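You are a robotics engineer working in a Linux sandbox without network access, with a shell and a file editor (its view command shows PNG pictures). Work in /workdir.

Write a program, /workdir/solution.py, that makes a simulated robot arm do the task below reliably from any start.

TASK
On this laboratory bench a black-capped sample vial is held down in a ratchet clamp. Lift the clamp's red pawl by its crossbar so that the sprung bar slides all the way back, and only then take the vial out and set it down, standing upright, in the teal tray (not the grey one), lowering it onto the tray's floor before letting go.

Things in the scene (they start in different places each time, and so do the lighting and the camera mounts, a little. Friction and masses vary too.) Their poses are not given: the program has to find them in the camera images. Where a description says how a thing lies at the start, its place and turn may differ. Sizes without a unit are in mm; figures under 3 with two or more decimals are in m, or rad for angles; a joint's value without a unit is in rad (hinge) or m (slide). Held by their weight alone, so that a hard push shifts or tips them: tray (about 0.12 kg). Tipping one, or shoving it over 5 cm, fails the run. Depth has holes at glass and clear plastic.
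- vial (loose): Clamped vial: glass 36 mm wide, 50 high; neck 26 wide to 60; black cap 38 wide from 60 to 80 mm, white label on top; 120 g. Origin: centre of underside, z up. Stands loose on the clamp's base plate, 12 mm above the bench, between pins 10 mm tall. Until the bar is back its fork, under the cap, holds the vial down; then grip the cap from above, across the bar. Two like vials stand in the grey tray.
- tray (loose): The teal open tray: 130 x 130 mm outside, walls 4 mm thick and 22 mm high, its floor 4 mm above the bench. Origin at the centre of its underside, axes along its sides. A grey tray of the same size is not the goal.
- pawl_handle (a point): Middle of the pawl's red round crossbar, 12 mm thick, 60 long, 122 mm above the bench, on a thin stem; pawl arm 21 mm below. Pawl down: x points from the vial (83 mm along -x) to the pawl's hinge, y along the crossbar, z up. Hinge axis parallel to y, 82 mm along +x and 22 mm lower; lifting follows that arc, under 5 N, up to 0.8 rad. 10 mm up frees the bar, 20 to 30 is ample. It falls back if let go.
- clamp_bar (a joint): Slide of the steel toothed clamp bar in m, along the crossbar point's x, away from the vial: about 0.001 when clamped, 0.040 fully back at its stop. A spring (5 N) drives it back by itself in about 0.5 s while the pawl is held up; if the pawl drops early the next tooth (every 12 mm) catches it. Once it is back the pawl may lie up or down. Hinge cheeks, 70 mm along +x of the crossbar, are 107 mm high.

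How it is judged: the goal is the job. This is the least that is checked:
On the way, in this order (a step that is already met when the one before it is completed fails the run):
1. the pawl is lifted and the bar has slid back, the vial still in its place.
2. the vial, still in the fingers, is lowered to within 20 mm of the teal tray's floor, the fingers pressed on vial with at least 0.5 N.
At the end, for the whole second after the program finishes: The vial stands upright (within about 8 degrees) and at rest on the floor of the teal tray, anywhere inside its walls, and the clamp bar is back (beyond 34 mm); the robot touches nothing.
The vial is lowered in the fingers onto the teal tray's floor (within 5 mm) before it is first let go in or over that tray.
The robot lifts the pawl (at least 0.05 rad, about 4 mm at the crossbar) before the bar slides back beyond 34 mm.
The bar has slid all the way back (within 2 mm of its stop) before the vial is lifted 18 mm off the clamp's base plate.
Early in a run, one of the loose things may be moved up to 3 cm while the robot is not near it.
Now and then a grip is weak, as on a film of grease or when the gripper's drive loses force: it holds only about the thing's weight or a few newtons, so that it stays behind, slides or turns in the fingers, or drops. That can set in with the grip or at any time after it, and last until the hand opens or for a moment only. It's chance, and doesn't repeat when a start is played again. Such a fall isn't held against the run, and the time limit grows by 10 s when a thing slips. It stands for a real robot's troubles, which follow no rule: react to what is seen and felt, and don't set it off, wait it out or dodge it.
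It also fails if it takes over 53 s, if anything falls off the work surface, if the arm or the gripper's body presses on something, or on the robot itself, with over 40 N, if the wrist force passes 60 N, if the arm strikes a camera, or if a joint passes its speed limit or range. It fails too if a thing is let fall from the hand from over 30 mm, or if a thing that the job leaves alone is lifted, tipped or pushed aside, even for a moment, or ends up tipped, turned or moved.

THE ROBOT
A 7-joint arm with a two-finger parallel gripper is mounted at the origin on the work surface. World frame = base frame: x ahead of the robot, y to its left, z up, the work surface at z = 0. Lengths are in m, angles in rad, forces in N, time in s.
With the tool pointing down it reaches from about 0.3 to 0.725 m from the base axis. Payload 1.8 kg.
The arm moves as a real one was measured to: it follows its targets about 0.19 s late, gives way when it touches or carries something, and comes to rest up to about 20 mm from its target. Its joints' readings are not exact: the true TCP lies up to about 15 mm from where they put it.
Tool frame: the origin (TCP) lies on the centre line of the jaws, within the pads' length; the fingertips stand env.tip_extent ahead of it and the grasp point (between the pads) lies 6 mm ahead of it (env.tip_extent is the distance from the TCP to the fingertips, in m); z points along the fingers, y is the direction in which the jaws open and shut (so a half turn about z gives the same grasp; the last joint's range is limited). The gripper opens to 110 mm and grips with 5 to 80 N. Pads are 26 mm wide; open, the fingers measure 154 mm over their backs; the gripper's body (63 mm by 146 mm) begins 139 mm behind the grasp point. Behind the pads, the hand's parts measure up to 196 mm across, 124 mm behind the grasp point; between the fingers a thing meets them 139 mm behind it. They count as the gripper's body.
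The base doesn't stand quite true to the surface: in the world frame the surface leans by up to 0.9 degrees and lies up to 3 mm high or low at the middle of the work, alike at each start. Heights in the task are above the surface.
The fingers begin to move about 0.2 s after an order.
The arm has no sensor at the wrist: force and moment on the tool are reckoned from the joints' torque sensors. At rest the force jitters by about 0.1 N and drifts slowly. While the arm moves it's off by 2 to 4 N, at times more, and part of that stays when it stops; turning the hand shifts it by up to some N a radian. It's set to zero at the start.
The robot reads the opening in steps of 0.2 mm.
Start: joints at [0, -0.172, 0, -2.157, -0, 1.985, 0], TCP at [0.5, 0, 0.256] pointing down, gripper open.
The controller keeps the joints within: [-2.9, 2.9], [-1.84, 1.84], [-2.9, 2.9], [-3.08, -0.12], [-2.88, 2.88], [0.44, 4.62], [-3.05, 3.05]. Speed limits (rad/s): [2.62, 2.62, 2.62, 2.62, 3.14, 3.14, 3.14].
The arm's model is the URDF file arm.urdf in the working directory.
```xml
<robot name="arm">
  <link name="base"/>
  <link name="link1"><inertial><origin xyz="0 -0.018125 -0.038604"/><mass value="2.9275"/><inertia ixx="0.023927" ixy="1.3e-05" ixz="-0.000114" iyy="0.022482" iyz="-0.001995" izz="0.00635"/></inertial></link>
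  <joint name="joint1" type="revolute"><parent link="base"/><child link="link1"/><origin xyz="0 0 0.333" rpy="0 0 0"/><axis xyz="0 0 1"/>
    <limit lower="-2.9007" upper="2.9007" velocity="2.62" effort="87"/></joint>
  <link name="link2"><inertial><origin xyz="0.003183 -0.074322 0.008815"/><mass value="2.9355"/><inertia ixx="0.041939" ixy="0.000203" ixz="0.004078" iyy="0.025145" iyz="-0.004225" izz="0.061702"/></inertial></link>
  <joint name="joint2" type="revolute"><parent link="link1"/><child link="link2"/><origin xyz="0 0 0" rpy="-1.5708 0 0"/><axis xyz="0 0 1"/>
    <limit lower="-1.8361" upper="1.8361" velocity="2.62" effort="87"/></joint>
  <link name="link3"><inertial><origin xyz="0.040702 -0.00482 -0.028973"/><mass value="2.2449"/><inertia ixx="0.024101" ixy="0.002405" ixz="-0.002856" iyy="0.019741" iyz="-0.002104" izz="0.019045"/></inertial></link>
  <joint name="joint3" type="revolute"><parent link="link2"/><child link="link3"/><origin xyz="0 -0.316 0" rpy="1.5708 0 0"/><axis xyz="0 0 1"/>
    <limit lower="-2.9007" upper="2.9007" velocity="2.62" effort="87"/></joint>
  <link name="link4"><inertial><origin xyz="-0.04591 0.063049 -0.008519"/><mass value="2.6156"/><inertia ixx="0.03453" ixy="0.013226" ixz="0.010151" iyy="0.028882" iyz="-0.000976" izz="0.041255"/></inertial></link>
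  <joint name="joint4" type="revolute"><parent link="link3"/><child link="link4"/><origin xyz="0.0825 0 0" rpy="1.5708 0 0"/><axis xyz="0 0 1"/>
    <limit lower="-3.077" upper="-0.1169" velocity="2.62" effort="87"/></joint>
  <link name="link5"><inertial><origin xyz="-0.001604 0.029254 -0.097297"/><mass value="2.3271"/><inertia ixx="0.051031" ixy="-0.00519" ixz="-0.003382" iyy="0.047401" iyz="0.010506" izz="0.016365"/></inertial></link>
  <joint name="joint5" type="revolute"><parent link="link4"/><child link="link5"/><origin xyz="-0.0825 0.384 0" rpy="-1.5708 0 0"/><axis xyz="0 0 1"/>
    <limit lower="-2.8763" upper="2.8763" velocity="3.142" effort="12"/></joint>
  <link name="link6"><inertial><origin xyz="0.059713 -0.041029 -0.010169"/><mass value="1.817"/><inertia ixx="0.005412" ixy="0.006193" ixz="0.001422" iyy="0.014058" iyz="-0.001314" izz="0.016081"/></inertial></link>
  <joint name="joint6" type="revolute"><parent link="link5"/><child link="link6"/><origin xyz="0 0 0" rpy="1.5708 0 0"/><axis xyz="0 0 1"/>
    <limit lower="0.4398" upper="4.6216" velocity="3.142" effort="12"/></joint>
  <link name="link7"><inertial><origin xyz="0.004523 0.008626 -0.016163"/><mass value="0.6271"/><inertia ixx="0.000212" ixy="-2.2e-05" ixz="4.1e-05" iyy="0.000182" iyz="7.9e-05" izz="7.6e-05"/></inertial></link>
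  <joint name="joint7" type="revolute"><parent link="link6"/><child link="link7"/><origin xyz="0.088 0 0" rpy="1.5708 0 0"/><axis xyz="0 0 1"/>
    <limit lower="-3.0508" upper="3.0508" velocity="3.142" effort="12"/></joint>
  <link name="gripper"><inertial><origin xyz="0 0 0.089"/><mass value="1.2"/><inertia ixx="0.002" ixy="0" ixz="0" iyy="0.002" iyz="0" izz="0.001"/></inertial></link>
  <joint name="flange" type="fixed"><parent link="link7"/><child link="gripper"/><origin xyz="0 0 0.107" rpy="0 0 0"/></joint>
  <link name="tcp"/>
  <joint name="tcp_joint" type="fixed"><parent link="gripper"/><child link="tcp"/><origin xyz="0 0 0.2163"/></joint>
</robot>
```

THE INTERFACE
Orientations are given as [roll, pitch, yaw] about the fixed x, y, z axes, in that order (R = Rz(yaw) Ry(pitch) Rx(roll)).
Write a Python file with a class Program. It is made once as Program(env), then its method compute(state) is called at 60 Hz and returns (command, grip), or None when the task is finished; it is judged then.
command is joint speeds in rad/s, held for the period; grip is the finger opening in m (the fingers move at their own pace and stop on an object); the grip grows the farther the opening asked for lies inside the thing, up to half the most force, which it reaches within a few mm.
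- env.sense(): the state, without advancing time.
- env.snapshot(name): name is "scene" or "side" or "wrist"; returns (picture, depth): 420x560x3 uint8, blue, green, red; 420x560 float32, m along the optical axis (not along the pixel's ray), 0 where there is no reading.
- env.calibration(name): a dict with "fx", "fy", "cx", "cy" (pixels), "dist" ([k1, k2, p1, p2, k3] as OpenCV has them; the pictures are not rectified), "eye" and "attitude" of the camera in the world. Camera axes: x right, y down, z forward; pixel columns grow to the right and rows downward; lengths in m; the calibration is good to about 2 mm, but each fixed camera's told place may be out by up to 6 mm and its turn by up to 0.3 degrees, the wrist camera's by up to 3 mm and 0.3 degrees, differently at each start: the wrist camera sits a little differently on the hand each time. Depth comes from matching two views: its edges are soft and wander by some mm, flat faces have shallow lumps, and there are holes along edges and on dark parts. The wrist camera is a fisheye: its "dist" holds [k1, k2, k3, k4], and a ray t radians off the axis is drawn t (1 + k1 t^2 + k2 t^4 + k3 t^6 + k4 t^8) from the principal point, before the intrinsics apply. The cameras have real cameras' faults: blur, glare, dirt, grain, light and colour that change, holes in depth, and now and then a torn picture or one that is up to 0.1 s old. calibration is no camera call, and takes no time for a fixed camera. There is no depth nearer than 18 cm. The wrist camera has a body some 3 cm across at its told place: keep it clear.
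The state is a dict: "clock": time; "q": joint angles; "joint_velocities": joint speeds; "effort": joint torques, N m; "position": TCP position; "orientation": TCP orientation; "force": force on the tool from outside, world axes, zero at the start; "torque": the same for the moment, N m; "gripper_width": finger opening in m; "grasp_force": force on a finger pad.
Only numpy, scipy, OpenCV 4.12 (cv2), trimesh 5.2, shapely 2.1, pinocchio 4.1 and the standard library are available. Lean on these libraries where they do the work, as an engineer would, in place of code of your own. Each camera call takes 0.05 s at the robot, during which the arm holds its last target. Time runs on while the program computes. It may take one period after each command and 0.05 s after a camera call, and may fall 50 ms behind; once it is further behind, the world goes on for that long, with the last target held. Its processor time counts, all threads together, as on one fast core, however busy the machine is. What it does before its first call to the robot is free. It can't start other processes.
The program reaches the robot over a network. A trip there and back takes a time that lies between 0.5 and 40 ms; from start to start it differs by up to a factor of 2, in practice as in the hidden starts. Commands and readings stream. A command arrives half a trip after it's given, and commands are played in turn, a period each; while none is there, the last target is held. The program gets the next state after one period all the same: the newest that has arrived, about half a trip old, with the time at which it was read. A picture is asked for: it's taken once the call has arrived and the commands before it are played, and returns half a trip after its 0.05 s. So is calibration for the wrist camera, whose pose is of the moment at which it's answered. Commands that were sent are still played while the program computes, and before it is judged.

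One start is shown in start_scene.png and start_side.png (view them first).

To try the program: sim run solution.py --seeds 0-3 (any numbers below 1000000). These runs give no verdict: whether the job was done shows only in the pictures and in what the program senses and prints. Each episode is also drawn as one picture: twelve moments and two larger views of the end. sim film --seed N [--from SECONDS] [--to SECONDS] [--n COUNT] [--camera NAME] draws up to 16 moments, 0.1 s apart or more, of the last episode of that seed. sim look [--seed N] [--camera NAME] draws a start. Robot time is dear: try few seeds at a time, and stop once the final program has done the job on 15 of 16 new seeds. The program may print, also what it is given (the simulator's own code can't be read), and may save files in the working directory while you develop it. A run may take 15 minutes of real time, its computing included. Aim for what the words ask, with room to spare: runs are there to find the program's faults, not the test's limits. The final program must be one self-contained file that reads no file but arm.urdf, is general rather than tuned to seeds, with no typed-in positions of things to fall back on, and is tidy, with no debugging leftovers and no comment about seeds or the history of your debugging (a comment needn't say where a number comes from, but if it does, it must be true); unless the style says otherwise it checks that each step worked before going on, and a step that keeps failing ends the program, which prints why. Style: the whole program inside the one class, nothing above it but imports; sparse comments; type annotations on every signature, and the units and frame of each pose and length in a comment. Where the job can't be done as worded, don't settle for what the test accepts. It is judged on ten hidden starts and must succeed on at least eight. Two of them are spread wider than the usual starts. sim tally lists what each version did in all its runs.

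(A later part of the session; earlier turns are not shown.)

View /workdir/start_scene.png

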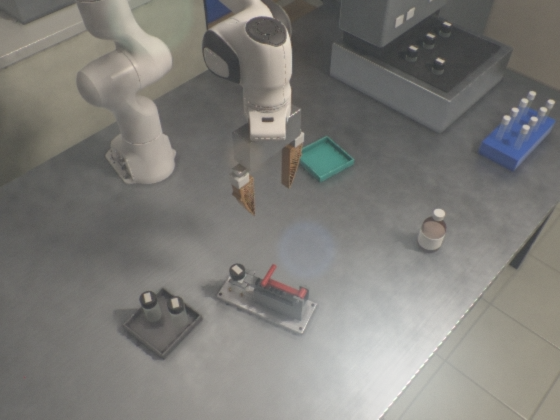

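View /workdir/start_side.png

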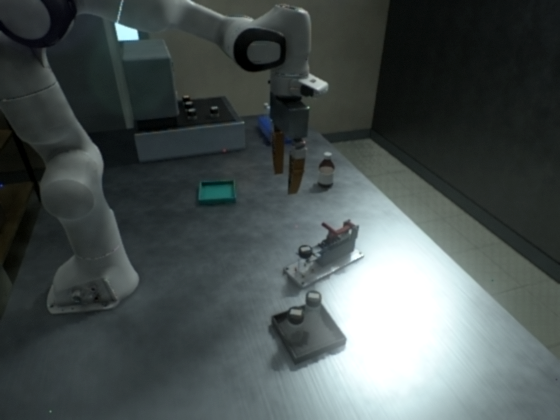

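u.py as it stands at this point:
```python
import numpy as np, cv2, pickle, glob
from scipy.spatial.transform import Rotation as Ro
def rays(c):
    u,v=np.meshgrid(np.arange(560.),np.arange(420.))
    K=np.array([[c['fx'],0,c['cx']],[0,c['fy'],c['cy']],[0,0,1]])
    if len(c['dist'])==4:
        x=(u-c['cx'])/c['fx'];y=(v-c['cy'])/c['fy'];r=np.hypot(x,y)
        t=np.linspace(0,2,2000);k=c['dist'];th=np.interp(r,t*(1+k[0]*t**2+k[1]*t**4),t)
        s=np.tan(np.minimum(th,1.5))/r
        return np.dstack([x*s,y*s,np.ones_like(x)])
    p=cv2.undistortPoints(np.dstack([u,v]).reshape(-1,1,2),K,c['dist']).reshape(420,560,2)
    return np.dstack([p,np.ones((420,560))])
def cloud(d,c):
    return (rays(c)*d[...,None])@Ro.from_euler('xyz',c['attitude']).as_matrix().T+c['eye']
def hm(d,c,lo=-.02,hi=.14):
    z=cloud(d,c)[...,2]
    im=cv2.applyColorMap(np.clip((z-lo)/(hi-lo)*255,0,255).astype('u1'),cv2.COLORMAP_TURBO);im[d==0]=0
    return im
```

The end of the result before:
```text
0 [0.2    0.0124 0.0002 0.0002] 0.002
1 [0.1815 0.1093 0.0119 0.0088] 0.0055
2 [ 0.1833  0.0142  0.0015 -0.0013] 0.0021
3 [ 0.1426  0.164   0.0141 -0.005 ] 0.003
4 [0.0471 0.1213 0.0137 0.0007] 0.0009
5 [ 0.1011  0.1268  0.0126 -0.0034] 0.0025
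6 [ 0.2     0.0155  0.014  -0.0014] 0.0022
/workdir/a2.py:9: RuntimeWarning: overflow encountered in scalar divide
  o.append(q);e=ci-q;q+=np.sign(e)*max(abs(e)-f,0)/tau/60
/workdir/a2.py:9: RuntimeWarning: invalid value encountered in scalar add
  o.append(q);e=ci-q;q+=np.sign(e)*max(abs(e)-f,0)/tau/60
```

```bash
cd /workdir; cat > solution.py <<'E'
from collections import deque
from collections.abc import Callable, Generator
from types import SimpleNamespace

import cv2
import numpy as np
import pinocchio as pin
from scipy.optimize import least_squares
from scipy.special import expit


class Program:
    """Frees a vial from a ratchet clamp and stands it in the teal tray."""

    class Failure(Exception):
        """A step kept failing."""

    DT = 1 / 60
    LAG_TICKS = 13
    LEAD = np.array([0.0, 0.08, 0.0, 0.09, -0.03, 0.02, 0.0])
    STICTION = np.array([1, 9, 1.5, 11, 10, 10, 10]) * 1e-3
    UP = np.array([0.0, 0.0, 1.0])
    OPEN = 0.11
    CROSSBAR_HEIGHT = 0.122
    CROSSBAR_LENGTH = 0.060
    HINGE = np.array([0.082, 0.0, -0.022])
    CLAMPED_CAP = np.array([-0.083, 0.0, -0.030])
    VIAL_HEIGHT = 0.080
    CAP_WIDTH = 0.038
    TRAY_FLOOR = 0.004

    def __init__(self, env: object) -> None:
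        self.env = env
        self.model = pin.buildModelFromUrdf("arm.urdf")
        self.data = self.model.createData()
        self.tcp = self.model.getFrameId("tcp")
        self.rays = {name: self.pixel_rays(env.calibration(name)) for name in ("scene", "side", "wrist")}
        self.state = env.sense()
        self.q_rest = self.state["q"].copy()
        self.q_ref = self.q_rest.copy()
        self.q_sent = self.q_rest.copy()
        self.q_past = deque([self.q_rest.copy()] * self.LAG_TICKS, maxlen=self.LAG_TICKS)
        self.trim = np.zeros(7)
        self.slack = np.zeros(7)
        self.position = self.state["position"].copy()
        self.rotation = pin.rpy.rpyToMatrix(self.state["orientation"])
        self.grip = self.OPEN
        self.script = self.run()

    def compute(self, state: dict) -> tuple[np.ndarray, float] | None:
        self.state = state
        try:
            return next(self.script), self.grip
        except StopIteration:
            return None
        except self.Failure as failure:
            print(f"Stopped: {failure}")
            return None

    # Motion

    def solve(self, q: np.ndarray, position: np.ndarray, rotation: np.ndarray) -> np.ndarray:
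        for _ in range(2):
            jacobian = pin.computeFrameJacobian(self.model, self.data, q, self.tcp, pin.LOCAL_WORLD_ALIGNED)
            pose = pin.updateFramePlacement(self.model, self.data, self.tcp)
            error = np.r_[position - pose.translation, pin.log3(rotation @ pose.rotation.T)]
            q = q + jacobian.T @ np.linalg.solve(jacobian @ jacobian.T + 1e-4 * np.eye(6), error)
            q = np.clip(q, self.model.lowerPositionLimit + 0.1, self.model.upperPositionLimit - 0.1)
        return q

    def track(self, gain: float) -> np.ndarray:
        limit = 0.6 * self.model.velocityLimit * self.DT
        step = np.clip(self.solve(self.q_ref, self.position, self.rotation) - self.q_ref, -limit, limit)
        self.q_ref = self.q_ref + step
        error = np.clip(self.q_past[0] - self.state["q"], -0.01, 0.01)
        calm = 1 / (1 + (np.abs(self.q_ref - self.q_past[0]) / 0.02) ** 2)
        correction = gain * calm * error * self.DT
        self.q_past.append(self.q_ref)
        self.trim = np.clip(self.trim + correction, -0.04, 0.04)
        self.slack = np.clip(self.slack + 2 * (step + correction), -self.STICTION, self.STICTION)
        target = self.q_ref + self.trim + self.slack + self.LEAD * step / self.DT
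        change = np.clip(target - self.q_sent, -1.2 * limit, 1.2 * limit)
        self.q_sent = self.q_sent + change
        return change / self.DT

    def hold(self, seconds: float) -> Generator:
        for _ in range(round(seconds / self.DT)):
            yield self.track(0.0)

    def follow(self, path: Callable, seconds: float, stop: Callable | None = None, gain: float = 2.0) -> Generator:
        for t in np.linspace(0, 1, round(seconds / self.DT) + 1)[1:]:
            if stop and stop():
                return False
            self.position, self.rotation = path(t ** 3 * (10 - 15 * t + 6 * t * t))
            yield self.track(gain)
        return True

    def move(self, goal: np.ndarray, rotation: np.ndarray | None = None, speed: float = 0.2,
             stop: Callable | None = None) -> Generator:
        start, base = self.position, self.rotation
        turn = np.zeros(3) if rotation is None else pin.log3(rotation @ base.T)
        seconds = 0.35 + max(np.linalg.norm(goal - start) / speed, np.linalg.norm(turn) / 0.9)
        return (yield from self.follow(lambda s: (start + s * (goal - start), pin.exp3(s * turn) @ base), seconds, stop))

    def settle(self, tolerance: float = 0.0015, stop: Callable | None = None) -> Generator:
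        recent = deque(maxlen=7)
        for tick in range(80):
            if stop and stop():
                return False
            recent.append(self.state["position"])
            still = np.linalg.norm(recent[-1] - recent[0]) < 0.0006
            if tick > self.LAG_TICKS and still and np.linalg.norm(recent[-1] - self.position) < tolerance:
                break
            yield self.track(2.0)
        return True

    def bump_guard(self, newtons: float) -> Callable:
        baseline = self.state["force"].copy()
        return lambda: np.linalg.norm(self.state["force"] - baseline) > newtons

    def holding(self, width: float) -> bool:
        return abs(self.state["gripper_width"] - width) < 0.005 and self.state["grasp_force"] > 0.2

    def fingers(self, opening: float) -> Generator:
        self.grip = opening
        yield from self.hold(0.35)
        for _ in range(12):
            before = self.state["gripper_width"]
            yield from self.hold(0.1)
            if abs(self.state["gripper_width"] - before) < 0.0005:
                break

    @staticmethod
    def downward(yaw: float) -> np.ndarray:
        return pin.rpy.rpyToMatrix(np.pi, 0.0, yaw)

    @staticmethod
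    def heading(yaw: float) -> np.ndarray:
        return pin.rpy.rpyToMatrix(0.0, 0.0, yaw)

    # Vision

    @staticmethod
    def pixel_rays(camera: dict) -> np.ndarray:
        pixels = np.dstack(np.meshgrid(np.arange(560.0), np.arange(420.0)))
        flat = (pixels - [camera["cx"], camera["cy"]]) / [camera["fx"], camera["fy"]]
        dist = np.asarray(camera["dist"], float)
        if len(dist) == 4:
            angles = np.linspace(0, 1.45, 1000)
            drawn = angles * np.polyval(np.r_[dist[::-1], 1], angles ** 2)
            radius = np.maximum(np.linalg.norm(flat, axis=2, keepdims=True), 1e-9)
            flat = flat * np.tan(np.interp(radius, drawn, angles)) / radius
        else:
            flat = cv2.undistortPoints(flat.reshape(-1, 1, 2), np.eye(3), dist).reshape(flat.shape)
        return np.dstack([flat, np.ones(flat.shape[:2])]).astype(np.float32)

    def look(self, name: str) -> SimpleNamespace:
        image, depth = self.env.snapshot(name)
        return self.build_view(name, image, depth, self.env.calibration(name))

    def build_view(self, name: str, image: np.ndarray, depth: np.ndarray, camera: dict) -> SimpleNamespace:
        eye = np.asarray(camera["eye"], np.float32)
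        rays = cv2.transform(self.rays[name], pin.rpy.rpyToMatrix(np.asarray(camera["attitude"], float)))
        points = eye + rays * np.where(depth > 0, depth, np.nan)[..., None]
        bench = points[::3, ::3].reshape(-1, 3)
        bench = bench[(np.abs(bench[:, 2]) < 0.035) & (np.hypot(bench[:, 0], bench[:, 1]) < 0.9)]
        if name == "wrist":
            bench = bench[np.linalg.norm(bench[:, :2] - eye[:2], axis=1) < 0.35]
        if len(bench) < 50:
            raise self.Failure(f"the {name} camera does not see the bench")
        terms = np.c_[bench[:, :2], np.ones(len(bench))]
        plane = np.array([0, 0, np.median(bench[:, 2])])
        for band in (0.012, 0.006, 0.004):
            near = np.abs(terms @ plane - bench[:, 2]) < band
            plane = np.linalg.lstsq(terms[near], bench[near, 2], rcond=None)[0]
        normal = np.array([-plane[0], -plane[1], 1], np.float32)
        return SimpleNamespace(image=image, eye=eye, rays=rays, points=points, normal=normal, offset=float(plane[2]),
                               height=points @ normal - float(plane[2]))

    @staticmethod
    def at_height(view: SimpleNamespace, pixels: np.ndarray, height: float) -> np.ndarray:
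        rays = view.rays[pixels]
        reach = (height + view.offset - view.eye @ view.normal) / np.minimum(rays @ view.normal, -1e-3)
        return view.eye + rays * reach[..., None]

    @staticmethod
    def above_bench(view: SimpleNamespace, point: np.ndarray, height: float) -> np.ndarray:
        return np.r_[point[:2], height + view.offset - view.normal[:2] @ point[:2]].astype(float)

    @staticmethod
    def blobs(mask: np.ndarray, least: int) -> list[np.ndarray]:
        _, labels, stats, _ = cv2.connectedComponentsWithStats(mask.astype(np.uint8))
        areas = stats[1:, cv2.CC_STAT_AREA]
        return [labels == i + 1 for i in np.argsort(-areas)[:10] if areas[i] >= least]

    @staticmethod
    def morph(mask: np.ndarray, operation: int, size: int) -> np.ndarray:
        return cv2.morphologyEx(mask.astype(np.uint8), operation, np.ones((size, size), np.uint8)) > 0

    def find_pawl(self, view: SimpleNamespace) -> tuple[np.ndarray, float] | None:
        blue, green, red = cv2.split(view.image.astype(np.float32))
        redness = (red - green - 1.5 * np.abs(green - blue)) / (red + 30)
        mask = (redness > 0.15) & ~(np.abs(view.height - 0.08) > 0.08)
        best = None
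        for blob in self.blobs(self.morph(mask, cv2.MORPH_CLOSE, 5), 50)[:4]:
            centre = self.at_height(view, blob, 0.11).mean(axis=0)
            if not 0.25 < np.hypot(*centre[:2]) < 0.9 or np.sum(view.height[blob] > 0.07) < 15:
                continue
            patch = self.morph(blob, cv2.MORPH_DILATE, 11)
            seen = np.clip(redness[patch] / np.median(redness[blob]), 0, 1)
            upper = self.at_height(view, patch, self.CROSSBAR_HEIGHT)[:, :2] @ [1, 1j]
            lower = self.at_height(view, patch, 0.102)[:, :2] @ [1, 1j]

            def mismatch(pose: np.ndarray, blur: float) -> np.ndarray:
                origin, unturn = pose[0] + 1j * pose[1], np.exp(-1j * pose[2])
                bar, arm = (upper - origin) * unturn, (lower - origin) * unturn - 0.042
                inside = np.maximum(np.minimum(0.006 - np.abs(bar.real), 0.030 - np.abs(bar.imag)),
                                    np.minimum(0.048 - np.abs(arm.real), 0.009 - np.abs(arm.imag)))
                return expit(inside / blur) - seen

            starts = [np.r_[centre[:2] - 0.03 * self.heading(yaw)[:2, 0], yaw] for yaw in np.linspace(-np.pi, np.pi, 37)]
            pose = min(starts, key=lambda start: np.sum(mismatch(start, 0.002) ** 2))
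            for blur in (0.002, 0.001):
                fit = least_squares(mismatch, pose, args=(blur,), x_scale=[1, 1, 20], max_nfev=15)
                pose = fit.x
            misfit = 2 * fit.cost / np.sum(seen ** 2)
            self.dbg=misfit
            if misfit < 0.35 and (best is None or misfit < best[0]):
                best = misfit, self.above_bench(view, pose, self.CROSSBAR_HEIGHT), float(pose[2])
        return best and best[1:]

    def find_tray(self, view: SimpleNamespace) -> np.ndarray | None:
        blue, green, red = cv2.split(cv2.blur(view.image, (3, 3)).astype(np.float32))
        tealness = (np.minimum(green, 1.3 * blue) - red) / (green + 20)
        tealness -= np.median(tealness[np.abs(view.height) < 0.01])
        mask = (tealness > 0.16) & (green > 0.85 * blue) & ~(np.abs(view.height) > 0.04)
        for blob in self.blobs(self.morph(mask, cv2.MORPH_CLOSE, 3), 150):
            centre, sides, _ = cv2.minAreaRect(self.at_height(view, blob, 0.014)[:, :2].astype(np.float32))
            self.dbg=sides
            if 0.105 < min(sides) and max(sides) < 0.185 and 0.2 < np.hypot(*centre) < 0.8:
                return self.above_bench(view, np.array(centre), self.TRAY_FLOOR)
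        return None

    def find_cap(self, view: SimpleNamespace, guess: np.ndarray, radius: float) -> np.ndarray | None:
        near = np.linalg.norm(view.points[..., :2] - guess[:2].astype(np.float32), axis=2) < radius + 0.04
        caps = []
        for level in (0.092, 0.082):
            mask = self.morph(near & (np.abs(view.height - level) < 0.007), cv2.MORPH_CLOSE, 3)
            for blob in self.blobs(mask, 40):
                height = float(np.nanmedian(view.height[blob]))
                outline = self.at_height(view, blob, height)[:, :2].astype(np.float32)
                centre, sides, _ = cv2.minAreaRect(outline)
                if 0.024 < min(sides) and max(sides) < 0.048 and np.linalg.norm(centre - guess[:2]) < radius:
                    caps.append((np.array(centre), height, blob))
        if not caps:
            return None
        centre, height, blob = min(caps, key=lambda cap: np.linalg.norm(cap[0] - guess[:2]))
        grey = cv2.cvtColor(view.image, cv2.COLOR_BGR2GRAY)
        bright = grey > np.mean(np.percentile(grey[blob], [15, 90]))
        self.dbg=[height]
        for label in self.blobs(bright & self.morph(blob, cv2.MORPH_DILATE, 5), 15):
            spots = self.at_height(view, label, height)[:, :2]
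            middle = spots.mean(axis=0)
            if np.linalg.norm(middle - centre) < 0.007 and 0.011 < np.linalg.norm(spots - middle, axis=1).max() < 0.018:
                self.dbg=[height,middle-centre]
                centre = middle
                break
        return self.above_bench(view, centre, height)

    # Task

    def run(self) -> Generator:
        views=[self.look(n) for n in ('wrist','scene','side')]
        for v in views: print(self.find_pawl(v),self.dbg,self.find_tray(v),self.dbg)
        bar,yaw=next(filter(None,map(self.find_pawl,views)))
        tray=next(t for t in map(self.find_tray,views) if t is not None)
        yield from self.move(bar+0.065*self.UP,self.downward(yaw)); yield from self.settle()
        v=self.look('wrist');bar,yaw=self.find_pawl(v);H=self.heading(yaw)
        cap=bar+H@self.CLAMPED_CAP
        print(bar,yaw,cap,self.find_cap(v,cap,.02),self.dbg)
        self.grip=.085
        yield from self.move(bar+.013*self.UP,self.downward(yaw),.08,self.bump_guard(10)); yield from self.settle()
        yield from self.fingers(.052)
        self.look('wrist')
        p0=self.position
        arc=lambda a:(p0+H@(self.HINGE-pin.rpy.rpyToMatrix(0,a,0)@self.HINGE),self.rotation)
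        yield from self.follow(lambda s:arc(.36*s),1.)
        yield from self.hold(1.1)
        self.look('wrist')
        yield from self.follow(lambda s:arc(.36-.31*s),.9)
        yield from self.hold(.2)
        yield from self.fingers(.11)
        yield from self.move(bar+.055*self.UP)
        yield from self.move(cap+.085*self.UP-.02*H[:,0]); yield from self.settle()
        v=self.look('wrist');cap=self.find_cap(v,cap,.02);print(cap,self.dbg,self.find_pawl(v))
        self.grip=.07
        yield from self.move(cap+.04*self.UP)
        yield from self.move(cap-.004*self.UP,None,.08,self.bump_guard(10)); yield from self.settle()
        yield from self.fingers(.03)
        self.look('wrist')
        yield from self.move(cap+.09*self.UP,None,.1);yield from self.settle()
        self.look('wrist')
        yield from self.move(tray+.18*self.UP);yield from self.move(tray+.115*self.UP);yield from self.settle()
        v=self.look('wrist');print(self.find_tray(v),self.dbg);tray=self.above_bench(v,tray,.004)
        yield from self.move(tray+.066*self.UP,None,.015,self.bump_guard(5))
        yield from self.hold(.4)
        yield from self.fingers(.11)
        yield from self.move(tray+.16*self.UP);yield from self.settle()
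        v=self.look('wrist');print(self.find_tray(v),self.find_cap(v,tray,.05))
E
cat > mk.py <<'E'
# builds dev.py: solution + recording wrapper
import sys
s=open('solution.py').read()
s+='''
import pickle, time
np.set_printoptions(precision=4,suppress=True,linewidth=200)
Base=Program
class Program(Base):
    def __init__(s,env):
        s.L=[];s.V=[];s.dbg=None;s.name=str(time.time_ns())[5:15];super().__init__(env)
    def build_view(s,*a):
        s.V.append((s.state,a));return super().build_view(*a)
    def compute(s,st):
        r=None
        try:
            r=super().compute(st)
            g=s.script;n=[]
            while g is not None and hasattr(g,'gi_code'): n.append(g.gi_code.co_name);g=g.gi_yieldfrom
            s.L.append((st,s.position.copy(),s.grip,'/'.join(n[1:])))
        finally:
            if r is None or 52.5<st['clock']<52.52:
                pickle.dump((s.L,s.V),open(f'd/r{s.name}.pkl','wb'));print('log',s.name)
        return r
'''
if len(sys.argv)>1: s+=open(sys.argv[1]).read()
open('dev.py','w').write(s)
E
cat > lg.py <<'E'
import pickle,sys,numpy as np
np.set_printoptions(precision=1,suppress=True,linewidth=200)
L,V=pickle.load(open(f'd/r{sys.argv[1]}.pkl','rb'))
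a,b,n=float(sys.argv[2]),float(sys.argv[3]),int(sys.argv[4])
for s,p,g,w in L[::n]:
    if a<=s['clock']<=b: print('%.2f'%s['clock'],p*1e3,(s['position']-p)*1e3,s['force'],'%.1f %.1f'%(s['gripper_width']*1e3,s['grasp_force']),w)
E
cat > vw.py <<'E'
from u import *
import sys
L,V=pickle.load(open(f'd/r{sys.argv[1]}.pkl','rb'))
W=[(s,a) for s,a in V if a[0]=='wrist']
if len(sys.argv)>2: W=[W[int(i)] for i in sys.argv[2:]]
T=[]
for s,(n,im,d,c) in W[-8:]:
    z=lambda a:cv2.resize(a[140:290,205:385],None,fx=2.5,fy=2.5,interpolation=cv2.INTER_CUBIC)
    t=np.vstack([z(im),z(hm(d,c))]);cv2.putText(t,'%.1f'%s['clock'],(5,20),0,.7,(0,0,255),2);T.append(t)
while len(T)%4:T.append(T[0]*0)
cv2.imwrite('m.png',np.vstack([np.hstack(T[i:i+4]) for i in range(0,len(T),4)]))
E
python3 mk.py; sim run dev.py --seeds 0-1
```

```text
seed 0: ran (30.07 s, 0.24 s of it while the program computed)
  peaks (forces smoothed over 0.04 s; joint_speed as a share of its limit): {'wrist_N': 6.5, 'joint_speed': 0.26}
  printed:
    (array([ 0.5723, -0.1151,  0.1259]), -0.4344715319525885) 0.10136945218897181 [ 0.4883 -0.423   0.0066] (0.16635505855083466, 0.14195860922336578)
    None 1.0000000079702842 [ 0.4762 -0.4153  0.0102] (0.13288022577762604, 0.14168383181095123)
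    (array([ 0.5583, -0.1275,  0.1144]), -0.1941801084644617) 0.3041954936671823 [ 0.4774 -0.4182 -0.0053] (0.1542404741048813, 0.14226409792900085)
    [ 0.5687 -0.117   0.1247] -0.41774047858352936 [ 0.4928 -0.0834  0.0947] [ 0.4969 -0.0839  0.094 ] [0.09200233966112137]
    [ 0.4936 -0.081   0.0954] [0.09242285788059235, array([-0.0033,  0.0014])] (array([ 0.5701, -0.1159,  0.1257]), -0.4220025835212843)
    [ 0.4834 -0.4435  0.0057] (0.1328277289867401, 0.13487687706947327)
    [ 0.4819 -0.4425  0.0056] None
    log 1617892361
seed 1: stopped at 3.08 s: the program stopped with an error, or used up its computing time (3.08 s, 0.06 s of it while the program computed)
  peaks (forces smoothed over 0.04 s; joint_speed as a share of its limit): {'wrist_N': 1.28, 'joint_speed': 0.2}
  printed:
    Traceback (most recent call last):
      File "/workdir/dev.py", line 322, in compute
        r=super().compute(st)
      File "/workdir/dev.py", line 53, in compute
        return next(self.script), self.grip
               ~~~~^^^^^^^^^^^^^
      File "/workdir/dev.py", line 278, in run
        v=self.look('wrist');bar,yaw=self.find_pawl(v);H=self.heading(yaw)
                             ^^^^^^^
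    TypeError: cannot unpack non-iterable NoneType object
    (array([0.5866, 0.1907, 0.1231]), 0.1414388819810886) 0.07334496206379088 [0.5168 0.3555 0.0041] (0.13702139258384705, 0.14655250310897827)
    (array([0.5799, 0.1929, 0.1173]), 0.1448806703328921) 0.13855543956442942 [0.5064 0.3576 0.0017] (0.13736814260482788, 0.1467684656381607)
    None 0.6527875249277778 None (0.15498222410678864, 0.18763534724712372)
    log 1617892140
seed 0 drawn, picture: /workdir/pics/film_7_0.png
seed 1 drawn, picture: /workdir/pics/film_7_1.png
2 run
```

```bash
cd /workdir; python3 lg.py 1617892361 0 40 12; python3 vw.py 1617892140; cp m.png m2.png; python3 vw.py 1617892361 1 2 3 4 5 6 7 8
```

View /workdir/m.png

View /workdir/pics/film_7_0.png

```text
0.08 [499.8  -0.  254.2] [-0.  0.  0.] [ 0.  -0.1  0. ] 110.4 0.0 move/follow
0.57 [503.8  -6.4 250.6] [-4.1  6.3  3.3] [-0.1  0.   0.1] 110.4 0.0 move/follow
0.77 [520.2 -32.4 236.3] [-16.3  26.6  12.4] [-1.4  1.9  0.8] 110.0 0.0 move/follow
0.97 [544.2 -70.5 215.4] [-23.7  40.5  18.5] [-0.   1.4 -0.6] 110.0 0.0 move/follow
1.17 [ 564.2 -102.2  197.9] [-19.2  31.7  13.8] [ 0.9  0.  -0.2] 110.0 0.0 move/follow
1.37 [ 572.1 -114.6  191.1] [-8.5  8.2  1.9] [ 2.1 -0.8 -1.8] 110.0 0.0 move/follow
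1.57 [ 572.3 -115.1  190.9] [-2.2 -3.4 -4.2] [ 1.5 -1.4 -1.1] 110.0 0.0 settle
1.77 [ 572.3 -115.1  190.9] [ 1.2 -1.6 -1.4] [ 2.9 -0.4 -1.9] 110.0 0.0 settle
1.97 [ 572.3 -115.1  190.9] [ 3.  -0.4  0.1] [ 3.1 -0.2 -1.2] 110.0 0.0 settle
2.17 [ 572.3 -115.1  190.9] [ 1.6  0.1 -0.3] [ 2.6 -0.1 -2. ] 110.0 0.0 settle
2.43 [ 572.3 -115.1  190.7] [ 0.4  0.4 -0.5] [ 1.7 -0.4 -1.5] 110.0 0.0 move/follow
2.63 [ 571.9 -115.3  184.6] [0.7 0.7 5.6] [ 2.4 -0.5 -1.3] 103.2 0.0 move/follow
2.83 [ 570.8 -115.9  168.3] [-6.4  2.8 12. ] [ 2.3 -0.9 -0. ] 85.3 0.0 move/follow
3.03 [ 569.5 -116.6  149.7] [-12.3   4.3   8.1] [ 3.2 -0.4 -1.1] 85.1 0.0 move/follow
3.23 [ 568.8 -117.   139. ] [-11.7   4.1   0. ] [ 2.4 -1.  -0.7] 85.1 0.0 move/follow
3.43 [ 568.7 -117.   137.7] [-7.9  3.2 -3.9] [ 0.9 -0.8 -1.5] 85.1 0.0 settle
3.63 [ 568.7 -117.   137.7] [-3.4  1.5 -2.3] [ 2.  -1.5 -1.6] 85.1 0.0 settle
3.83 [ 568.7 -117.   137.7] [-1.3  0.4  0.1] [ 2.  -1.3 -0.6] 85.1 0.0 settle
4.03 [ 568.7 -117.   137.7] [-0.2  0.1  1.8] [ 1.3  0.  -0.3] 85.1 0.0 settle
4.23 [ 568.7 -117.   137.7] [-0.1  0.1  1.9] [ 1.8  0.1 -0.5] 85.1 0.0 settle
4.43 [ 568.7 -117.   137.7] [-0.1  0.1  1.9] [ 1.7  0.1 -1. ] 85.1 0.0 settle
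4.63 [ 568.7 -117.   137.7] [-0.1  0.1  1.9] [ 1.7 -0.1 -0.8] 85.1 0.0 settle
4.83 [ 568.7 -117.   137.7] [-0.4  0.1  1.7] [ 1.7 -0.3 -0.9] 85.1 0.0 fingers/hold
5.03 [ 568.7 -117.   137.7] [-0.6  0.2  1.4] [ 3.2  2.5 -1. ] 63.2 3.2 fingers/hold
5.30 [ 568.7 -117.   137.7] [0.3 2.7 1.3] [ 1.3 -0.3  1.1] 56.6 40.0 follow
5.50 [ 569.7 -117.5  141.2] [-0.6  3.1 -2.3] [ 1.2 -0.3  1. ] 56.6 40.0 follow
5.70 [ 572.8 -118.8  150.3] [ -3.3   4.4 -10.6] [-1.  -0.3 -5.8] 56.6 40.0 follow
5.90 [ 577.4 -120.9  159.8] [ -6.2   5.5 -14.3] [-1.8  0.3 -2.5] 56.6 40.0 follow
6.10 [ 580.3 -122.2  164.7] [-3.8  4.1 -6. ] [-0.8  2.1 -1.9] 56.6 40.0 follow
6.30 [ 580.6 -122.3  165.1] [-0.7  2.5 -0.2] [ 0.8  1.4 -2.1] 56.6 40.0 hold
6.50 [ 580.6 -122.3  165.1] [-0.7  2.5 -0.1] [ 1.2  1.6 -2.1] 56.6 40.0 hold
6.70 [ 580.6 -122.3  165.1] [-0.7  2.5 -0.1] [ 1.3  1.9 -2.4] 56.6 40.0 hold
6.90 [ 580.6 -122.3  165.1] [-0.7  2.5 -0.1] [ 1.   1.9 -2.2] 56.6 40.0 hold
7.10 [ 580.6 -122.3  165.1] [-0.7  2.5 -0.1] [ 0.8  2.  -2.3] 56.6 40.0 hold
7.30 [ 580.6 -122.3  165.1] [-0.7  2.5 -0.1] [ 1.   1.9 -2.4] 56.6 40.0 hold
7.57 [ 579.9 -122.   164.1] [-0.   2.2  1. ] [ 1.1  2.  -2.4] 56.6 40.0 follow
7.77 [ 576.3 -120.4  157.8] [2.5 0.8 5.7] [ 4.8  3.8 -2.6] 56.6 40.0 follow
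7.97 [ 572.  -118.5  148.3] [2.7 0.9 7.1] [2.3 2.4 0.8] 56.6 40.0 follow
8.17 [ 570.  -117.6  142.4] [2.2 1.3 6.6] [1.7 3.4 1.3] 56.6 40.0 follow
8.37 [ 569.8 -117.5  141.7] [1.4 1.7 4.1] [0.1 3.3 2.5] 56.6 40.0 hold
8.57 [ 569.8 -117.5  141.7] [1.5 1.7 4.5] [0.1 3.4 2.5] 56.6 40.0 fingers/hold
8.77 [ 569.8 -117.5  141.7] [1.9 1.3 4.8] [ 2.2 -0.4 -0.8] 63.7 0.0 fingers/hold
8.97 [ 569.8 -117.5  141.7] [ 3.6 -6.1  5.3] [ 1.4 -1.8 -0.4] 108.6 0.0 fingers/hold
9.17 [ 569.8 -117.5  141.7] [ 3.7 -7.3  5.3] [ 1.  -1.5 -0.6] 110.0 0.0 move/follow
9.37 [ 569.4 -117.4  154.2] [ 4.4 -7.6 -6.7] [ 1.9 -0.9 -1.6] 110.0 0.0 move/follow
9.57 [ 568.8 -117.1  176.9] [ 13.   -8.7 -10.9] [ 1.7 -0.7 -1.1] 110.0 0.0 move/follow
9.77 [ 568.  -116.7  179.7] [15.  -6.8 14.4] [ 1.3 -1.1  1.7] 110.0 0.0 move/follow
9.97 [ 549.8 -108.7  179.7] [ 22.4 -10.8   9.9] [ 2.6 -2.2  0.4] 110.0 0.0 move/follow
10.17 [511.5 -91.7 179.7] [ 31.2 -16.9  -8.1] [ 3.6 -1.3 -2.6] 110.0 0.0 move/follow
10.37 [480.9 -78.1 179.7] [ 23.9 -13.1  -9.6] [ 1.5 -0.5 -0.8] 110.0 0.0 move/follow
10.57 [474.6 -75.2 179.7] [ 4.6 -2.1 -1.9] [ 1.6 -0.6 -0. ] 110.0 0.0 settle
10.77 [474.6 -75.2 179.7] [0.9 0.2 2.7] [ 1.5 -0.4  0.2] 110.0 0.0 settle
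10.97 [474.6 -75.2 179.7] [1.2 0.1 1.4] [ 2.3 -0.5 -0.6] 110.0 0.0 settle
11.17 [474.6 -75.2 179.7] [0.4 0.3 0.1] [ 1.6 -1.  -1.4] 110.0 0.0 settle
11.43 [478.6 -76.5 170.4] [-4.3  1.6  8.6] [ 1.8 -0.8 -0.9] 110.0 0.0 move/follow
11.63 [489.6 -79.8 144.7] [-16.1   4.5  19.1] [ 0.8 -0.9  0.5] 72.9 0.0 move/follow
11.83 [493.6 -81.  135.4] [-7.2  1.6  4.2] [ 2.4 -1.  -2.1] 70.0 0.0 move/follow
12.03 [493.6 -81.  132. ] [ 1.9 -1.3  2.2] [ 2.3 -1.3 -1.7] 70.0 0.0 move/follow
12.23 [493.6 -81.  117.9] [ 2.8 -1.8 16. ] [ 2.3 -0.6  1.2] 70.0 0.0 move/follow
12.43 [493.6 -81.  100.6] [-5.  -0.7 13.8] [ 3.1 -0.1 -1. ] 70.0 0.0 move/follow
12.63 [493.6 -81.   91.9] [-6.8  0.1  1.5] [ 1.2 -0.8 -1.3] 70.0 0.0 move/follow
12.83 [493.6 -81.   91.4] [-2.4  0.  -3.2] [ 2.7 -0.9 -0. ] 70.0 0.0 settle
13.03 [493.6 -81.   91.4] [ 2.1 -0.1 -1.1] [ 2.6 -1.2 -0.6] 70.0 0.0 settle
13.23 [493.6 -81.   91.4] [ 3.8 -0.2  1.5] [ 2.  -1.1 -0.5] 70.0 0.0 settle
13.43 [493.6 -81.   91.4] [ 4.1 -0.2  2.1] [ 0.7 -1.2 -0.5] 70.0 0.0 settle
13.63 [493.6 -81.   91.4] [ 3.6 -0.2  1.9] [ 1.4 -2.3 -1. ] 70.0 0.0 settle
13.83 [493.6 -81.   91.4] [1.6 0.  1.4] [ 2.3 -1.  -0.7] 70.0 0.0 settle
14.03 [493.6 -81.   91.4] [0.4 0.  0.8] [ 1.7  0.1 -0.3] 70.0 0.0 fingers/hold
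14.23 [493.6 -81.   91.4] [-0.1  0.   0.4] [ 1.4 -0.2 -0.1] 69.4 0.0 fingers/hold
14.43 [493.6 -81.   91.4] [-0.2  0.   0.3] [ 2.2 -0.6  0.4] 34.8 40.0 fingers/hold
14.63 [493.6 -81.   91.4] [-0.2  0.   0.3] [ 1.9 -0.7 -0.3] 36.5 4.5 fingers/hold
14.91 [493.6 -81.   91.6] [-0.2  0.   0.1] [ 2.  -0.6 -0.4] 36.7 3.5 move/follow
15.11 [493.6 -81.   98.4] [-0.1  0.  -6.5] [ 1.4 -0.9 -1. ] 36.7 3.5 move/follow
15.31 [493.6 -81.  117.5] [  6.1  -0.7 -14.4] [ 1.9 -1.6 -2.2] 36.7 3.5 move/follow
15.51 [493.6 -81.  144.1] [ 15.7  -1.6 -11.2] [ 2.7 -0.9 -1. ] 30.7 0.0 move/follow
15.71 [493.6 -81.  168.6] [16.7 -0.9 -4.4] [ 3.4 -0.2  0.8] 30.1 0.0 move/follow
15.91 [493.6 -81.  182.6] [13.   0.2  4.1] [ 1.5  0.1 -0. ] 30.1 0.0 move/follow
16.11 [493.6 -81.  185.4] [7.9 0.7 9.3] [ 1.8 -0.6  0.3] 30.1 0.0 move/follow
16.31 [493.6 -81.  185.4] [2.5 0.7 7.3] [ 1.3 -1.   0.1] 30.1 0.0 settle
16.51 [493.6 -81.  185.4] [-1.   0.5  1.9] [ 3.3 -0.1 -0.9] 30.1 0.0 settle
16.71 [493.6 -81.  185.4] [-3.   0.2 -4.2] [ 1.6  0.  -1. ] 30.1 0.0 settle
16.91 [493.6 -81.  185.4] [-3.4 -0.1 -5.3] [ 2.5 -1.1 -0.8] 30.1 0.0 settle
17.11 [493.6 -81.  185.4] [-1.9 -0.5 -3.4] [ 2.2 -0.7 -0. ] 30.1 0.0 settle
17.31 [493.6 -81.  185.4] [ 1.4 -1.1  2.1] [ 1.5 -1.  -0.5] 30.1 0.0 settle
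17.57 [493.6 -81.1 185.4] [ 2.1 -1.1  4.5] [ 1.3 -2.6 -1.5] 30.1 0.0 move/follow
17.77 [493.5 -87.  185.4] [1.8 4.7 4.1] [ 1.  -1.2 -1.5] 30.1 0.0 move/follow
17.98 [ 493.2 -108.3  185.5] [ 0.4 22.5  1.3] [ 2.  -0.7  0.1] 30.1 0.0 move/follow
18.18 [ 492.6 -147.4  185.6] [-1.2 43.6 -1.8] [ 2.   0.7 -1.3] 30.1 0.0 move/follow
18.38 [ 491.7 -201.2  185.8] [-0.1 57.3 -1.7] [2.4 0.9 0.2] 30.1 0.0 move/follow
18.57 [ 490.8 -262.3  186. ] [ 2.2 61.1 -1. ] [ 2.7 -0.6  0.4] 30.1 0.0 move/follow
18.77 [ 489.9 -322.   186.3] [ 3.  56.5 -0.1] [ 2.6 -0.4 -1.1] 30.1 0.0 move/follow
18.98 [ 489.1 -371.5  186.4] [ 2.2 45.8  0.2] [ 0.7 -1.3 -0.7] 30.1 0.0 move/follow
19.18 [ 488.6 -404.8  186.6] [ 0.2 30.9 -0.9] [ 1.1 -0.1 -0.9] 30.1 0.0 move/follow
19.38 [ 488.4 -420.3  186.6] [-2.5 15.6 -3.3] [ 2.  -1.3 -1.6] 30.1 0.0 move/follow
19.57 [ 488.3 -423.   186.6] [-5.3  5.4 -5.8] [ 3.5 -0.3  0.3] 30.1 0.0 move/follow
19.77 [ 488.3 -423.   176. ] [-6.1  5.   3.2] [2.5 0.  0.9] 30.1 0.0 move/follow
19.98 [ 488.3 -423.   142.3] [-11.5   9.9  18.5] [ 2.5 -1.   1.8] 30.1 0.0 move/follow
20.18 [ 488.3 -423.   122.2] [-16.9  11.5  -3.1] [ 2.3 -0.5 -1.4] 30.1 0.0 move/follow
20.38 [ 488.3 -423.   121.6] [-13.5   7.7 -20.1] [ 2.1 -1.9 -2. ] 30.1 0.0 settle
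20.57 [ 488.3 -423.   121.6] [ -5.9   2.5 -11.4] [ 1.9 -0.  -0.5] 30.1 0.0 settle
20.77 [ 488.3 -423.   121.6] [ 0.8 -1.4  1.7] [ 2.3 -0.   0.1] 30.1 0.0 settle
20.98 [ 488.3 -423.   121.6] [ 2.4 -2.1  6.9] [ 1.6 -0.4 -1. ] 30.1 0.0 settle
21.18 [ 488.3 -423.   121.6] [ 1.  -0.   4.3] [ 1.5 -0.4  0.2] 30.1 0.0 settle
21.38 [ 488.3 -423.   121.6] [-1.9  2.7  0.4] [ 2.3 -0.4  0.6] 30.1 0.0 settle
21.57 [ 488.3 -423.   121.6] [-2.9  3.4 -1.9] [ 2.7 -0.1 -1.3] 30.1 0.0 settle
21.85 [ 488.3 -423.   121.5] [-1.8  2.3 -1.9] [ 2.8  0.2 -0.4] 30.1 0.0 move/follow
22.05 [ 488.3 -423.   121.1] [-0.7  1.1 -1. ] [ 1.6 -0.   0.1] 30.1 0.0 move/follow
22.25 [ 488.3 -423.   120. ] [-0.1  0.6  0.4] [ 1.7 -0.2 -0.7] 30.1 0.0 move/follow
22.45 [ 488.3 -423.   118. ] [0.5 0.3 2.7] [ 2.3  0.2 -0.3] 30.1 0.0 move/follow
22.65 [ 488.3 -423.   115.2] [0.6 0.2 4.5] [ 2.2 -0.7 -0.7] 30.1 0.0 move/follow
22.85 [ 488.3 -423.   111.7] [-0.1  0.2  4.2] [ 2.  -0.   0.2] 30.1 0.0 move/follow
23.05 [ 488.3 -423.   107.4] [-1.3  0.2  2.3] [ 1.7 -1.9  0.3] 30.1 0.0 move/follow
23.25 [ 488.3 -423.   102.7] [-2.7  0.4  0.2] [ 1.6 -0.6  0.1] 30.1 0.0 move/follow
23.45 [ 488.3 -423.    97.7] [-3.5  0.8 -1.4] [ 1.8 -0.2 -0.2] 30.1 0.0 move/follow
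23.65 [ 488.3 -423.    92.6] [-2.8  0.8 -0. ] [ 1.6 -2.   0. ] 30.1 0.0 move/follow
23.85 [ 488.3 -423.    87.7] [-1.8  0.7  2. ] [ 2.4 -1.  -0.8] 30.1 0.0 move/follow
24.05 [ 488.3 -423.    83.2] [-1.1  0.6  3.3] [ 2.8 -0.8 -1.7] 30.1 0.0 move/follow
24.25 [ 488.3 -423.    79.3] [-0.7  0.4  3.7] [ 3.2 -0.7  0.1] 30.1 0.0 move/follow
24.45 [ 488.3 -423.    76.2] [-0.3  0.2  3.5] [ 1.6 -1.7  0.1] 30.1 0.0 move/follow
24.65 [ 488.3 -423.    73.9] [0. 0. 3.] [1.3 0.  0.5] 30.1 0.0 move/follow
24.85 [ 488.3 -423.    72.5] [ 0.2 -0.1  2.4] [ 1.3 -0.4 -0.1] 30.1 0.0 move/follow
25.05 [ 488.3 -423.    71.8] [ 0.4 -0.2  1.8] [ 1.7 -0.9 -0.4] 30.1 0.0 move/follow
25.25 [ 488.3 -423.    71.6] [ 0.4 -0.2  1.2] [ 1.8 -0.9 -0.8] 30.1 0.0 move/follow
25.45 [ 488.3 -423.    71.6] [ 0.4 -0.2  0.8] [ 2.1 -0.6 -0.6] 30.1 0.0 hold
25.65 [ 488.3 -423.    71.6] [ 0.3 -0.1  0.7] [ 2.  -0.7 -0.2] 30.1 0.0 hold
25.85 [ 488.3 -423.    71.6] [ 0.3 -0.2  0.7] [ 1.9 -0.7 -0.1] 30.1 0.0 fingers/hold
26.05 [ 488.3 -423.    71.6] [ 0.3 -0.2  0.7] [ 2.  -0.7  0. ] 52.9 0.0 fingers/hold
26.25 [ 488.3 -423.    71.6] [ 0.3 -0.2  0.7] [ 2.  -0.7 -0. ] 107.9 0.0 fingers/hold
26.45 [ 488.3 -423.    71.6] [ 0.3 -0.2  0.7] [ 1.9 -0.8 -0.1] 110.0 0.0 fingers/hold
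26.65 [ 488.3 -423.    77.3] [ 0.3 -0.2 -5. ] [ 1.8 -0.8 -0.1] 110.0 0.0 move/follow
26.85 [ 488.3 -423.   109.6] [  6.2  -3.7 -27.3] [-0.1 -0.7 -3.5] 110.0 0.0 move/follow
27.05 [ 488.3 -423.   149.5] [ 22. -10. -19.] [ 3.1 -1.1 -1.5] 110.0 0.0 move/follow
27.25 [ 488.3 -423.   165.4] [20.4 -9.4 11.9] [ 2.7 -0.5  1.2] 110.0 0.0 move/follow
27.45 [ 488.3 -423.   165.6] [11.8 -6.3 19.8] [ 2.4 -0.5  0.8] 110.0 0.0 settle
27.65 [ 488.3 -423.   165.6] [ 4.7 -2.5  7.3] [ 1.7 -0.7 -0.5] 110.0 0.0 settle
27.85 [ 488.3 -423.   165.6] [-0.8  0.1 -5.8] [ 1.1 -0.2  0.1] 110.0 0.0 settle
28.05 [ 488.3 -423.   165.6] [-2.  -0.1 -8.6] [ 1.7 -0.7 -0.3] 110.0 0.0 settle
28.25 [ 488.3 -423.   165.6] [ 0.3 -2.4 -4.2] [ 2.1 -0.4 -1.1] 110.0 0.0 settle
28.45 [ 488.3 -423.   165.6] [ 3.7 -4.1  4.6] [ 2.6 -0.1 -1.2] 110.0 0.0 settle
28.65 [ 488.3 -423.   165.6] [ 2.8 -2.4  7. ] [ 3.9 -0.2 -0.5] 110.0 0.0
```

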